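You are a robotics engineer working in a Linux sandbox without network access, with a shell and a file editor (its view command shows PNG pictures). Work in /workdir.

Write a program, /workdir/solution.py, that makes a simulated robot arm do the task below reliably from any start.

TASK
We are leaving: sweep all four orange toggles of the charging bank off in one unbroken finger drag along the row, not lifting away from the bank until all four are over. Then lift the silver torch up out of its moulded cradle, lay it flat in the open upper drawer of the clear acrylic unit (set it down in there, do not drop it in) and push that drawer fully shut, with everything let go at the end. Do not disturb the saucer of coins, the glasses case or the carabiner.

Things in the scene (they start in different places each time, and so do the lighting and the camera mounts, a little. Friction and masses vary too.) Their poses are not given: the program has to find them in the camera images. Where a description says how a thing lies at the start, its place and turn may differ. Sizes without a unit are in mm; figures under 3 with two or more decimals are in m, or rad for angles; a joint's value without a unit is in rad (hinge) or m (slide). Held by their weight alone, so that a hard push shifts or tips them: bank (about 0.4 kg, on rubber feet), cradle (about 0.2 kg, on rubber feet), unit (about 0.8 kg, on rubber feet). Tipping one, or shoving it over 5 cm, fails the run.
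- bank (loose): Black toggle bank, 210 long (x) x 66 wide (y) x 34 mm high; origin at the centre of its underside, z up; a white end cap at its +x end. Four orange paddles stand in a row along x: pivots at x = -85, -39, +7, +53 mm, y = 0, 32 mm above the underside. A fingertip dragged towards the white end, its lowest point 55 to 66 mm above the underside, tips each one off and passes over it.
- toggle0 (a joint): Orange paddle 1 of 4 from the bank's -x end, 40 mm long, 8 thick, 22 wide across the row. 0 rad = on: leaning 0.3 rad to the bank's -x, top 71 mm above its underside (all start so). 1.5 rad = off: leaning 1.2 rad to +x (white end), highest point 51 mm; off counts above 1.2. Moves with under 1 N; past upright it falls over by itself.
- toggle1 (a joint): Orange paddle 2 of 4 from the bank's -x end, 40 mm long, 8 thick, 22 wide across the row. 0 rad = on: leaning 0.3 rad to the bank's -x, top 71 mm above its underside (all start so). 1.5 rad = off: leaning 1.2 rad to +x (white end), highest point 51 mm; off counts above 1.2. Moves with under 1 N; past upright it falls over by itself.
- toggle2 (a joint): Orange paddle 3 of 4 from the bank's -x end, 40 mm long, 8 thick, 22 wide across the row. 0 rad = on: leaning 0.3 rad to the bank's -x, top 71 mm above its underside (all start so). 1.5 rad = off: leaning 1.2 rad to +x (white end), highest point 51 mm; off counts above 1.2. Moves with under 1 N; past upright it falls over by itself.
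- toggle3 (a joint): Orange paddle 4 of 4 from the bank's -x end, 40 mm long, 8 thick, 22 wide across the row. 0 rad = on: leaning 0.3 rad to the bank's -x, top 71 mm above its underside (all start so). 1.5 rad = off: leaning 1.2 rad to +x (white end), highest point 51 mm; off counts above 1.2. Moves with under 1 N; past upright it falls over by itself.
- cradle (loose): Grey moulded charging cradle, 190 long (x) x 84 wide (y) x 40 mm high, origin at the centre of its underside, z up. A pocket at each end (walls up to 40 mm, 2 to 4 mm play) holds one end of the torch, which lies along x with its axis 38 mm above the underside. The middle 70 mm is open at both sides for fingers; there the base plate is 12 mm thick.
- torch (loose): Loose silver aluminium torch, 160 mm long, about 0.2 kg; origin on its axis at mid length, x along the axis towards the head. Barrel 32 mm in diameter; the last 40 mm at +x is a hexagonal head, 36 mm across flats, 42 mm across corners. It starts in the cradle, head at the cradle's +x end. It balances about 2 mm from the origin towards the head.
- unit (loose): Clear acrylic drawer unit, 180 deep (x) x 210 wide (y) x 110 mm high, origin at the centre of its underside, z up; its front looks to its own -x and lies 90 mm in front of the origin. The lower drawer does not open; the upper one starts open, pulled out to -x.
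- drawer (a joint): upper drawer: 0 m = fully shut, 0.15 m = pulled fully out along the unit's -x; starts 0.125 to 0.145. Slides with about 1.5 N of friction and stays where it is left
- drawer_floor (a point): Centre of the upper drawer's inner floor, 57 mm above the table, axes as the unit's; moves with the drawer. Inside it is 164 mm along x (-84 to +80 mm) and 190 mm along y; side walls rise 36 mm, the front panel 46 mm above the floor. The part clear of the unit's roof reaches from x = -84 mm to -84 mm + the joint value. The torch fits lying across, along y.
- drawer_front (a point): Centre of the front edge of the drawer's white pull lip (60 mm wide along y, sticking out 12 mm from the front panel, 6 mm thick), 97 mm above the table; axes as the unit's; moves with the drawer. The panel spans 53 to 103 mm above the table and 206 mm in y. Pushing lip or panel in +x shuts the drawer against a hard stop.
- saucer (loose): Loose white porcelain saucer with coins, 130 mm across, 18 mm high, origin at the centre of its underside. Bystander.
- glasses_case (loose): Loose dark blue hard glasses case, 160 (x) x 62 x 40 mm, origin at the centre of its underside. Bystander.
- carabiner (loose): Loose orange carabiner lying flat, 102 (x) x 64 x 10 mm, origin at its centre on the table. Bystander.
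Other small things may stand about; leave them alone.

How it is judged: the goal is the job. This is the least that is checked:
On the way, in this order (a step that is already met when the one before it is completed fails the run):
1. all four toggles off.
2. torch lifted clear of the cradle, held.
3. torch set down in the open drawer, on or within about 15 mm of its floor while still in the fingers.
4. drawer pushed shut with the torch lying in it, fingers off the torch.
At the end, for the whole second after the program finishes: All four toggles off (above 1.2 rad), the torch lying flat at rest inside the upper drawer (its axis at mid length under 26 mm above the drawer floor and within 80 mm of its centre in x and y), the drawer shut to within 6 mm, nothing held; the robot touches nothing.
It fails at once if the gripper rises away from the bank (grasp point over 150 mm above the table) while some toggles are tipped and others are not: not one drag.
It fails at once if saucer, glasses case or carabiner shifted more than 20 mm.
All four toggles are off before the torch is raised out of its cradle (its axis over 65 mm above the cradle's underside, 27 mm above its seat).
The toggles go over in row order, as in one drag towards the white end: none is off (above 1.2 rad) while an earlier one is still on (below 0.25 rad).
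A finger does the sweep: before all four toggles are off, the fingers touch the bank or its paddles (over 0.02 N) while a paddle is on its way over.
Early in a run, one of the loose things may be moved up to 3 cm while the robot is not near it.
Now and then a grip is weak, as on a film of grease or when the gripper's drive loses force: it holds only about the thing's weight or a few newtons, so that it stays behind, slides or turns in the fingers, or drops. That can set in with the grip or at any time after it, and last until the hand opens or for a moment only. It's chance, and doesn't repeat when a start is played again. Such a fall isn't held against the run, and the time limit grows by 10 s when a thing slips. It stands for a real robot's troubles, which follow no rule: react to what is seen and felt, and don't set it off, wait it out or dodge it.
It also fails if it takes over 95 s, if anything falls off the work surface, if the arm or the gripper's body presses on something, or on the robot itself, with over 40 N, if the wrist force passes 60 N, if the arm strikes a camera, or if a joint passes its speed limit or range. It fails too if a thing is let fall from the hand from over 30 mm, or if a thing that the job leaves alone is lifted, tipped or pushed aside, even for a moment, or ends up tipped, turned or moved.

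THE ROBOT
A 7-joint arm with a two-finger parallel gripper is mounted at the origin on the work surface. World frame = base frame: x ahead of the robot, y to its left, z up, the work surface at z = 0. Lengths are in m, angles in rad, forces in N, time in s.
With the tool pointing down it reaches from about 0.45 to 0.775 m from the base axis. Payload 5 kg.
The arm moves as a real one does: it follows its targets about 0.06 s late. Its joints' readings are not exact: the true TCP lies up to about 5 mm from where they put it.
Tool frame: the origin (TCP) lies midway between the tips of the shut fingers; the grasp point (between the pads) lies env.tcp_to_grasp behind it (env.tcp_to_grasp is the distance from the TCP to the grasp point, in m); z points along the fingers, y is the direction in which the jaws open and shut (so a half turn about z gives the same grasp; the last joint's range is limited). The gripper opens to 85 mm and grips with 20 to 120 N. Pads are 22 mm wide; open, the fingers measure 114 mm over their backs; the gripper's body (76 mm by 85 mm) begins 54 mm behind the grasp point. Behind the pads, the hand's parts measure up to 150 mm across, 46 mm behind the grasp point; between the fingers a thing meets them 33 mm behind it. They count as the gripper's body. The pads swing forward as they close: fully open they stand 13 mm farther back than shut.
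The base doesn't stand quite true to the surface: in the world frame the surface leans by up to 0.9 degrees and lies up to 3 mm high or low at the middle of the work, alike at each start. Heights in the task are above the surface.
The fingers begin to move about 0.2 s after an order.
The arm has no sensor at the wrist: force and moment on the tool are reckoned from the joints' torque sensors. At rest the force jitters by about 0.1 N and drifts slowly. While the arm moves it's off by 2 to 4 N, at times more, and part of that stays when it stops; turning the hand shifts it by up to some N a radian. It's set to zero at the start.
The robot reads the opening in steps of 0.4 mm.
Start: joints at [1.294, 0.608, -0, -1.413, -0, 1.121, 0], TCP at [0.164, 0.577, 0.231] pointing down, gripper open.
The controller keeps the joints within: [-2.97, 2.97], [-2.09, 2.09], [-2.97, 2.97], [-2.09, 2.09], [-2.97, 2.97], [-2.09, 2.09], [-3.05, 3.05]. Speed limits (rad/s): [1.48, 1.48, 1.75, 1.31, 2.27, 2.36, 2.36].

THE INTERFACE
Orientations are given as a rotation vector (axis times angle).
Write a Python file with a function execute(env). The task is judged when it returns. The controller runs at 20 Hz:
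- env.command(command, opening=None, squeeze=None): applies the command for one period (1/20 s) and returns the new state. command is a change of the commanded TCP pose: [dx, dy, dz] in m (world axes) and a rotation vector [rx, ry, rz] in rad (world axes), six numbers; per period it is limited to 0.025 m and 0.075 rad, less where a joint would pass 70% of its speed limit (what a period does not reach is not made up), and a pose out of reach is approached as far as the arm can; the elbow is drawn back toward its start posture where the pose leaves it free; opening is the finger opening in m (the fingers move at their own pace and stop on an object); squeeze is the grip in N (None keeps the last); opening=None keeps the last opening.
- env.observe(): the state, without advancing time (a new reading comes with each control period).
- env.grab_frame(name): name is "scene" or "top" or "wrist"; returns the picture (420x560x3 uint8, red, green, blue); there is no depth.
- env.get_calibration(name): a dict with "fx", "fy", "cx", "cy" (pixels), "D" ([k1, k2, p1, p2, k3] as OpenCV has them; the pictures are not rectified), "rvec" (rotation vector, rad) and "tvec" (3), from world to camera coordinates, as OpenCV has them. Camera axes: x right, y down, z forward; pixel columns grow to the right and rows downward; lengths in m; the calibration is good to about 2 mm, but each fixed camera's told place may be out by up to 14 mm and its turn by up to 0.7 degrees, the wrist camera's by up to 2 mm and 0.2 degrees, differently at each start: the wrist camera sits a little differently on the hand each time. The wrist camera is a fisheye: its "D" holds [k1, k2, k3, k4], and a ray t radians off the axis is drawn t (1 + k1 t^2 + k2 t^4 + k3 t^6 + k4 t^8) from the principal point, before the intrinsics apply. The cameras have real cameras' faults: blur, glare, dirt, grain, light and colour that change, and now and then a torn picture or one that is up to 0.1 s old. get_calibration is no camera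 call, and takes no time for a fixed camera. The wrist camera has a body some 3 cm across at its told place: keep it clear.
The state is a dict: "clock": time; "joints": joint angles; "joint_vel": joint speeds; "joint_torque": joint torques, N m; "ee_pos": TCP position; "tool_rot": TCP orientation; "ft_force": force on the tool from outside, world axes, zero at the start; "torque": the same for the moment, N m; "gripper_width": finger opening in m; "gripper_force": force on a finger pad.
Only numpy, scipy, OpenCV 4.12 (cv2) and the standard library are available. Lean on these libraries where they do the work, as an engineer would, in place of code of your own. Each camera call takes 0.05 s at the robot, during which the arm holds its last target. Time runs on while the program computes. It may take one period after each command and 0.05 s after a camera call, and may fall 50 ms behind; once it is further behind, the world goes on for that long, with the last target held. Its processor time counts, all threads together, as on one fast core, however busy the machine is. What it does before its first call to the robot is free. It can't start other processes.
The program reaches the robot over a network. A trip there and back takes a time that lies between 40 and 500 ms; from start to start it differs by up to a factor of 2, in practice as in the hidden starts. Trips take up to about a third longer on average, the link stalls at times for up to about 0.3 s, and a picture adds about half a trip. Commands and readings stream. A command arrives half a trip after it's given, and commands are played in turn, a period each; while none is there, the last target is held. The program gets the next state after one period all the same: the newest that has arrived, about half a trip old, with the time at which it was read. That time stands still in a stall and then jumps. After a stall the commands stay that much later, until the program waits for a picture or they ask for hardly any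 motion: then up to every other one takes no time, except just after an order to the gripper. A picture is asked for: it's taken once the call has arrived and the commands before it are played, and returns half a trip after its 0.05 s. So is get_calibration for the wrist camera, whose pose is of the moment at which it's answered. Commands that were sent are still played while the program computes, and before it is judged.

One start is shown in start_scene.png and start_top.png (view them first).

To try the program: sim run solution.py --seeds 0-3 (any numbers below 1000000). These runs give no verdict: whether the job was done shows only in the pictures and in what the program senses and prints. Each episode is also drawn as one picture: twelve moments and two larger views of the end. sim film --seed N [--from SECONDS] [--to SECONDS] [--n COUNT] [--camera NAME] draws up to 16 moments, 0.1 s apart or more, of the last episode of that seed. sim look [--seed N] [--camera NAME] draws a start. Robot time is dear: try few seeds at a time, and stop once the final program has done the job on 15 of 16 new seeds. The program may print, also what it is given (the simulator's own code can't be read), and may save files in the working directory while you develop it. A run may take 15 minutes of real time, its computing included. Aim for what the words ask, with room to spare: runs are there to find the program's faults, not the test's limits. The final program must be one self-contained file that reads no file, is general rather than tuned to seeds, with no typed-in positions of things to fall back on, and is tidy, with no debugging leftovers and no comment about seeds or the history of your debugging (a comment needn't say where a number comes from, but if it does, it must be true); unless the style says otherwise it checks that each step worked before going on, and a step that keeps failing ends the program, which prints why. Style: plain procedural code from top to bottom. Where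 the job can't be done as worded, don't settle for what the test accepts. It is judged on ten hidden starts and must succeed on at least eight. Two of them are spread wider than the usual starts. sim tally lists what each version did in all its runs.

View /workdir/start_scene.png

View /workdir/start_top.png

```bash
cd /workdir; ls -la; sim --help; sim run --help; sim look --help; sim film --help; nproc; python3 -V
```

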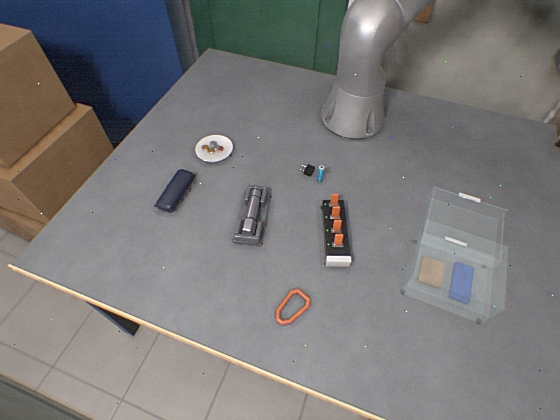

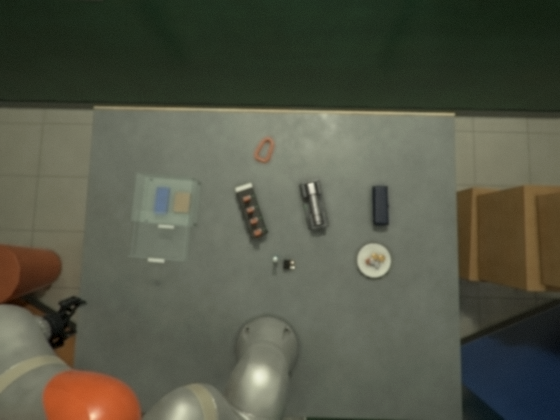

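```text
total 588
drwxr-xr-x  3 agent agent   4096 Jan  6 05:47 .
drwxr-xr-x 23 root  root    4096 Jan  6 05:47 ..
drwxr-xr-x  2 agent agent   4096 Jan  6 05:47 pics
-rw-r--r--  1 agent agent 328660 Jan  1  1970 start_scene.png
-rw-r--r--  1 agent agent 256920 Jan  1  1970 start_top.png
usage: sim [-h] {run,look,film,tally} ...

positional arguments:
  {run,look,film,tally}

options:
  -h, --help            show this help message and exit
usage: sim run [-h] [--seeds SEEDS] [--film] program

positional arguments:
  program

options:
  -h, --help     show this help message and exit
  --seeds SEEDS
  --film
usage: sim look [-h] [--seed SEED] [--camera CAMERA]

options:
  -h, --help       show this help message and exit
  --seed SEED
  --camera CAMERA
usage: sim film [-h] [--seed SEED] [--from START] [--to STOP] [--n N]
                [--camera CAMERA]

options:
  -h, --help       show this help message and exit
  --seed SEED
  --from START
  --to STOP
  --n N
  --camera CAMERA
4
Python 3.13.15
```

```bash
cd /workdir; ls pics; for s in 0 1 2 3 4 5; do sim look --seed $s; done; sim look --seed 0 --camera wrist; ls -la pics; python3 -c "import cv2,scipy,numpy;print(cv2.__version__,scipy.__version__,numpy.__version__)"; pip list 2>/dev/null; sim tally
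```

```text
picture: /workdir/pics/look_1.png
picture: /workdir/pics/look_2.png
picture: /workdir/pics/look_3.png
picture: /workdir/pics/look_4.png
picture: /workdir/pics/look_5.png
picture: /workdir/pics/look_6.png
picture: /workdir/pics/look_7.png
total 2084
drwxr-xr-x 2 agent agent   4096 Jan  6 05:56 .
drwxr-xr-x 3 agent agent   4096 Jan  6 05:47 ..
-rw-r--r-- 1 agent agent 445706 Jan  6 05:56 look_1.png
-rw-r--r-- 1 agent agent 255635 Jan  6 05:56 look_2.png
-rw-r--r-- 1 agent agent 252426 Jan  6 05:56 look_3.png
-rw-r--r-- 1 agent agent 246686 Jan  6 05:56 look_4.png
-rw-r--r-- 1 agent agent 252255 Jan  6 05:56 look_5.png
-rw-r--r-- 1 agent agent 470125 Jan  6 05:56 look_6.png
-rw-r--r-- 1 agent agent 191522 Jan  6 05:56 look_7.png
4.12.0 1.16.1 2.3.5
no runs yet
```

```bash
cd /workdir; python3 -c "
import cv2,numpy as np
I=[cv2.imread(f'pics/look_{i}.png') for i in range(1,8)]
print([i.shape for i in I])
cv2.imwrite('m.png',np.vstack([np.hstack(I[0:3]),np.hstack(I[3:6])]))"
```

View /workdir/m.png

View /workdir/pics/look_7.png

```text
[(420, 560, 3), (420, 560, 3), (420, 560, 3), (420, 560, 3), (420, 560, 3), (420, 560, 3), (420, 560, 3)]
```

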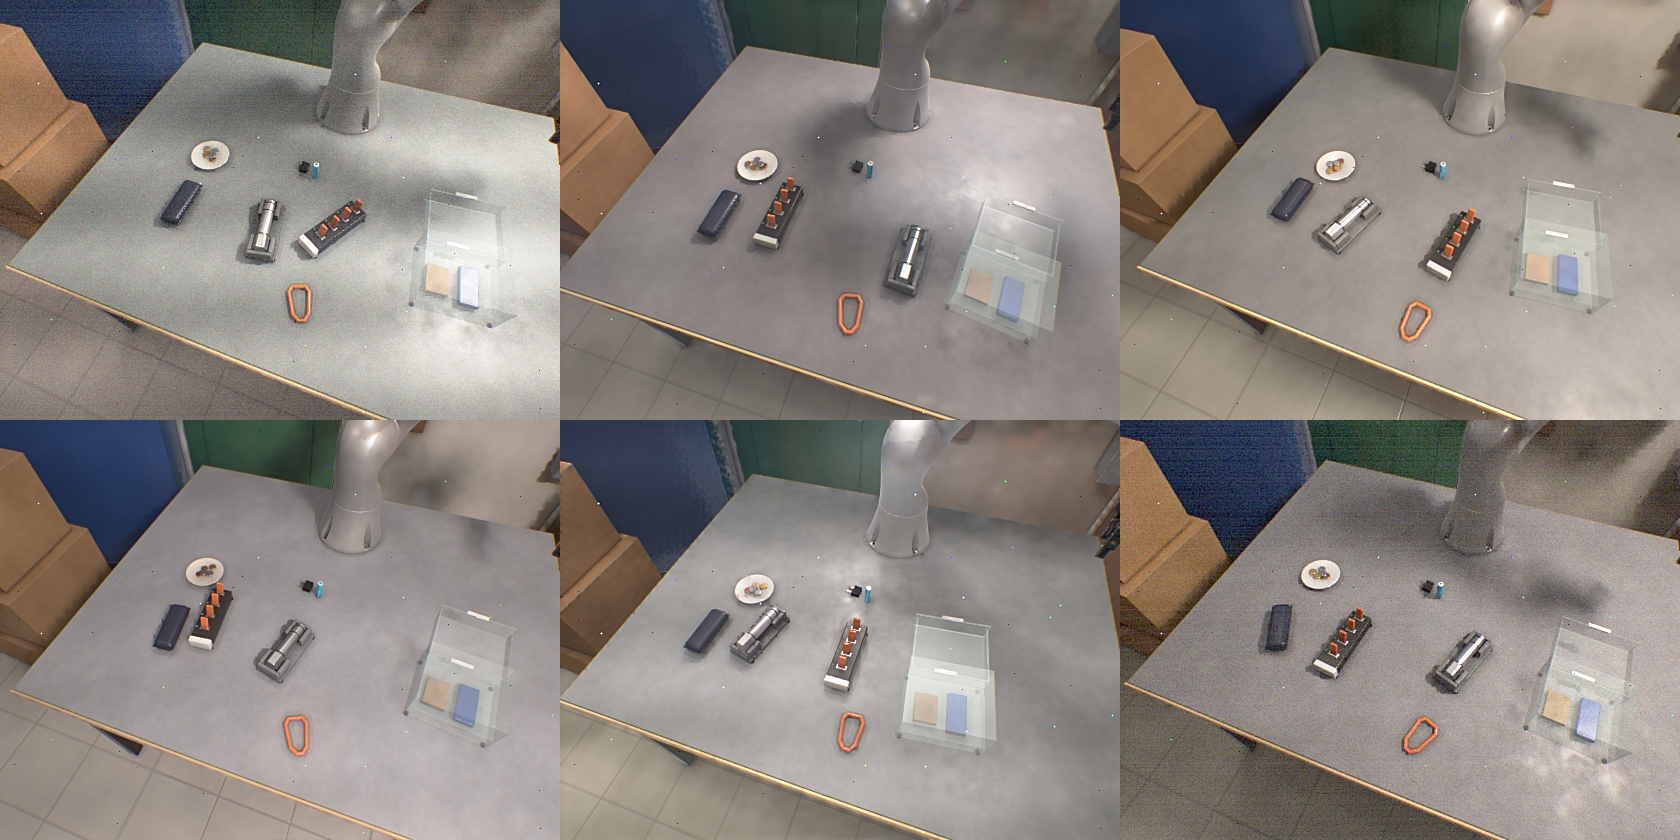

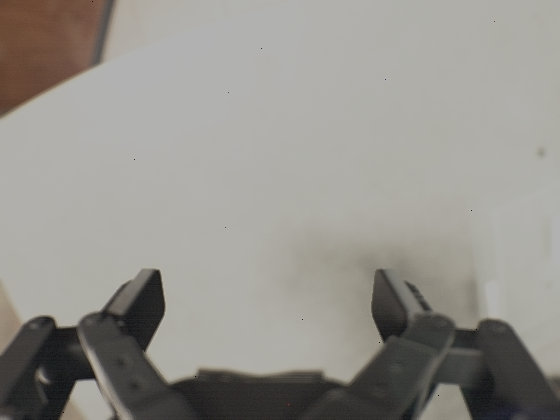

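```bash
cd /workdir; mkdir -p data; cat > probe.py <<'E'
import numpy as np, pickle, time
from scipy.spatial.transform import Rotation as Ro
def execute(env):
    s=env.observe(); print(s, env.tcp_to_grasp, [a for a in dir(env) if a[0]!='_'])
    rec=[]
    def snap(n):
        im=env.grab_frame(n); c=env.get_calibration(n); rec.append((n,im,c,env.observe())); 
    for n in ('scene','top','wrist'):
        snap(n); print(n,rec[-1][2],rec[-1][3]['clock'])
    P=np.array(s['ee_pos'],float); R=Ro.from_rotvec(s['tool_rot'])
    print(R.as_matrix().round(3))
    def go(p,yaw):
        nonlocal P,R
        Rt=Ro.from_euler('z',yaw)*Ro.from_euler('y',np.pi)
        d=np.array(p)-P; w=(Rt*R.inv()).as_rotvec()
        n=int(max(np.linalg.norm(d)/.012,np.linalg.norm(w)/.035,6))+1
        u=np.linspace(0,1,n+1); u=u*u*(3-2*u)
        for k in np.diff(u): env.command(np.r_[d*k,w*k])
        for k in range(6): s=env.command(np.zeros(6))
        P=np.array(p);R=Rt
        snap('wrist'); s=rec[-1][3]
        print(round(s['clock'],2),np.round(s['ee_pos']-P,4),np.round((Ro.from_rotvec(s['tool_rot'])*R.inv()).as_rotvec(),4),np.round(s['joints'],2),np.round(s['ft_force'],1))
    go([.42,.35,.25],0.6)
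    go([.42,.35,.25],0)
    go([.36,.35,.17],0)
    go([.52,.35,.17],0)
    go([.5,.05,.2],0)
    go([.5,.05,.12],0)
    go([.5,-.2,.2],0)
    go([.5,-.2,.12],0)
    snap('scene');snap('top')
    pickle.dump(rec,open('data/probe_%d.pkl'%int(rec[0][1].sum()),'wb'))
E
time sim run probe.py --seeds 0-1; ls data
```

```text
seed 0: ran (15.48 s)
  peaks (forces smoothed over 0.04 s; joint_speed as a share of its limit): {'wrist_N': 4.8, 'joint_speed': 0.7}
  printed:
    {'clock': 0.0, 'joints': array([ 1.29398304e+00,  6.07790711e-01,  3.26175810e-05, -1.41319315e+00,
           -4.75636400e-08,  1.12055650e+00,  3.20420445e-05]), 'joint_vel': array([-1.70636347e-03, -7.27371262e-04, -1.46882691e-03, -6.60213204e-05,
            7.79445563e-04,  2.12559568e-03,  2.88989321e-04]), 'joint_torque': array([-4.03364024e-01, -5.84723342e+01, -7.35958889e-01,  2.37826393e+01,
           -6.60028970e-01,  2.26225568e-02,  1.06924392e-02]), 'ee_pos': array([0.16395862, 0.57716864, 0.23132914]), 'tool_rot': array([-2.50664754e+00, -1.89368194e+00, -4.79336647e-05]), 'ft_force': array([0., 0., 0.]), 'torque': array([-0.00258834, -0.00167424, -0.00389328]), 'gripper_force': 0.0, 'gripper_width': 0.085386} 0.0187 ['Unreachable', 'command', 'get_calibration', 'grab_frame', 'observe', 'tcp_to_grasp']
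    scene {'fx': 342.6325, 'fy': 342.23875, 'cx': 279.8675, 'cy': 208.63375, 'D': array([-0.05389,  0.05909, -0.00084,  0.00067, -0.01916]), 'rvec': array([ 1.55068199,  2.21651845, -0.66527504]), 'tvec': array([ 0.25003142, -0.35341396,  1.31489185])} 0.125
    top {'fx': 304.7566666666667, 'fy': 304.7566666666667, 'cx': 287.94666666666666, 'cy': 209.07999999999998, 'D': array([0., 0., 0., 0., 0.]), 'rvec': array([ 2.16081954, -2.18957578,  0.09073967]), 'tvec': array([-0.08119346,  0.57094837,  1.17749772])} 0.2667
    wrist {'fx': 366.8875, 'fy': 366.625, 'cx': 279.5, 'cy': 209.5, 'D': array([-0.012,  0.   ,  0.   ,  0.   ]), 'rvec': array([-2.84056796,  0.3969451 ,  0.05695718]), 'tvec': array([-0.00349147,  0.54190738,  0.54260141])} 0.5417
    [[ 0.273  0.962 -0.   ]
     [ 0.962 -0.273  0.   ]
     [ 0.    -0.    -1.   ]]
    4.65 [-0. -0. -0.] [ 0.0001 -0.      0.    ] [ 0.5   0.49  0.27 -1.58 -0.14  1.1  -2.94] [-6.6 -9.3 -1. ]
    6.11 [-0. -0.  0.] [ 0.     -0.0001  0.0001] [ 0.62  0.48  0.1  -1.58 -0.05  1.09 -2.41] [-8.3 -6.7 -0.8]
    7.12 [-0. -0. -0.] [-0.     -0.0001  0.0001] [ 0.71  0.49  0.08 -1.79 -0.05  0.86 -2.33] [-8.7 -5.9 -0.6]
    8.41 [ 0. -0. -0.] [ 0.     -0.0001  0.0001] [ 0.57  0.74  0.04 -1.37 -0.03  1.04 -2.53] [-8.8 -6.7  0.1]
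    10.3 [ 0. -0.  0.] [ 0.     -0.0001  0.    ] [ 0.06  0.45  0.05 -1.76 -0.03  0.93 -3.02] [-8.5 -6.8  0.5]
    11.22 [ 0. -0. -0.] [ 0.     -0.0001  0.    ] [ 0.07  0.58  0.04 -1.81 -0.03  0.75 -3.01] [-8.4 -6.4 -0.9]
    12.91 [ 0.0001  0.051  -0.017 ] [0.0013 0.0025 0.0011] [-0.83  0.63  0.74 -1.72 -0.49  1.   -3.05] [-7.  -5.9 -0.5]
    13.81 [ 0.      0.0511 -0.017 ] [0.0013 0.0025 0.0011] [-0.77  0.75  0.66 -1.75 -0.59  0.85 -2.98] [-9.1 -6.1 -0. ]
seed 1: ran (14.6 s)
  peaks (forces smoothed over 0.04 s; joint_speed as a share of its limit): {'wrist_N': 4.82, 'joint_speed': 0.7}
  printed:
    {'clock': 0.0, 'joints': array([ 1.29400361e+00,  6.07809560e-01,  3.93389024e-06, -1.41321362e+00,
            5.76260048e-06,  1.12061091e+00, -8.61180795e-06]), 'joint_vel': array([-0.00146263, -0.00010837,  0.00171116,  0.0013759 ,  0.00098867,
            0.00086042,  0.00076651]), 'joint_torque': array([-4.01804180e-01, -5.84607275e+01, -7.30379116e-01,  2.37964558e+01,
           -6.49689853e-01,  2.70803495e-02,  1.05107092e-02]), 'ee_pos': array([0.1639531 , 0.57714068, 0.23131045]), 'tool_rot': array([ 2.50663604e+00,  1.89374245e+00, -5.89769943e-05]), 'ft_force': array([0., 0., 0.]), 'torque': array([ 0.00384192, -0.00879015,  0.00260065]), 'gripper_force': 0.0, 'gripper_width': 0.085386} 0.0187 ['Unreachable', 'command', 'get_calibration', 'grab_frame', 'observe', 'tcp_to_grasp']
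    scene {'fx': 342.6325, 'fy': 342.23875, 'cx': 279.8675, 'cy': 208.63375, 'D': array([-0.05389,  0.05909, -0.00084,  0.00067, -0.01916]), 'rvec': array([ 1.60115234,  2.16351279, -0.66132464]), 'tvec': array([ 0.21966937, -0.38047966,  1.28584608])} 0.1
    top {'fx': 304.7566666666667, 'fy': 304.7566666666667, 'cx': 287.94666666666666, 'cy': 209.07999999999998, 'D': array([0., 0., 0., 0., 0.]), 'rvec': array([ 2.14324985, -2.18773134,  0.09161811]), 'tvec': array([-0.05328778,  0.55742682,  1.18963577])} 0.2333
    wrist {'fx': 366.8875, 'fy': 366.625, 'cx': 279.5, 'cy': 209.5, 'D': array([-0.012,  0.   ,  0.   ,  0.   ]), 'rvec': array([-2.84056806,  0.39694564,  0.05695722]), 'tvec': array([-0.0034927 ,  0.54190683,  0.54260332])} 0.4
    [[ 0.273  0.962 -0.   ]
     [ 0.962 -0.273 -0.   ]
     [-0.    -0.    -1.   ]]
    4.43 [0. 0. 0.] [-0.  0.  0.] [ 0.5   0.49  0.27 -1.58 -0.14  1.1  -2.94] [-3.1  9.4 -0.7]
    5.83 [-0.  0.  0.] [-0.      0.      0.0001] [ 0.62  0.48  0.1  -1.58 -0.05  1.09 -2.41] [-0.5  7.2  0.6]
    6.78 [ 0. -0.  0.] [-0.  0. -0.] [ 0.71  0.49  0.08 -1.79 -0.05  0.86 -2.33] [1.6 7.9 0.5]
    7.97 [ 0. -0.  0.] [-0.     -0.      0.0001] [ 0.57  0.74  0.04 -1.37 -0.03  1.04 -2.53] [1.2 7.4 0.3]
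    9.74 [0. 0. 0.] [-0.  0. -0.] [ 0.06  0.45  0.05 -1.76 -0.03  0.93 -3.02] [0.7 7.8 0.5]
    10.58 [0. 0. 0.] [ 0. -0.  0.] [ 0.07  0.58  0.04 -1.81 -0.03  0.75 -3.01] [0.7 7.4 0.2]
    12.18 [ 0.0001  0.0511 -0.0169] [0.0013 0.0026 0.001 ] [-0.83  0.63  0.74 -1.71 -0.49  1.   -3.05] [ 0.3  6.9 -0.5]
    13.02 [ 0.      0.0511 -0.0169] [0.0013 0.0026 0.001 ] [-0.77  0.75  0.66 -1.75 -0.59  0.85 -2.98] [-0.3  7.8  0.6]
seed 0 drawn, picture: /workdir/pics/film_2_0.png
seed 1 drawn, picture: /workdir/pics/film_2_1.png
2 run
probe_88348415.pkl
probe_96548408.pkl

real	0m22.655s
user	0m0.021s
sys	0m0.012s
```

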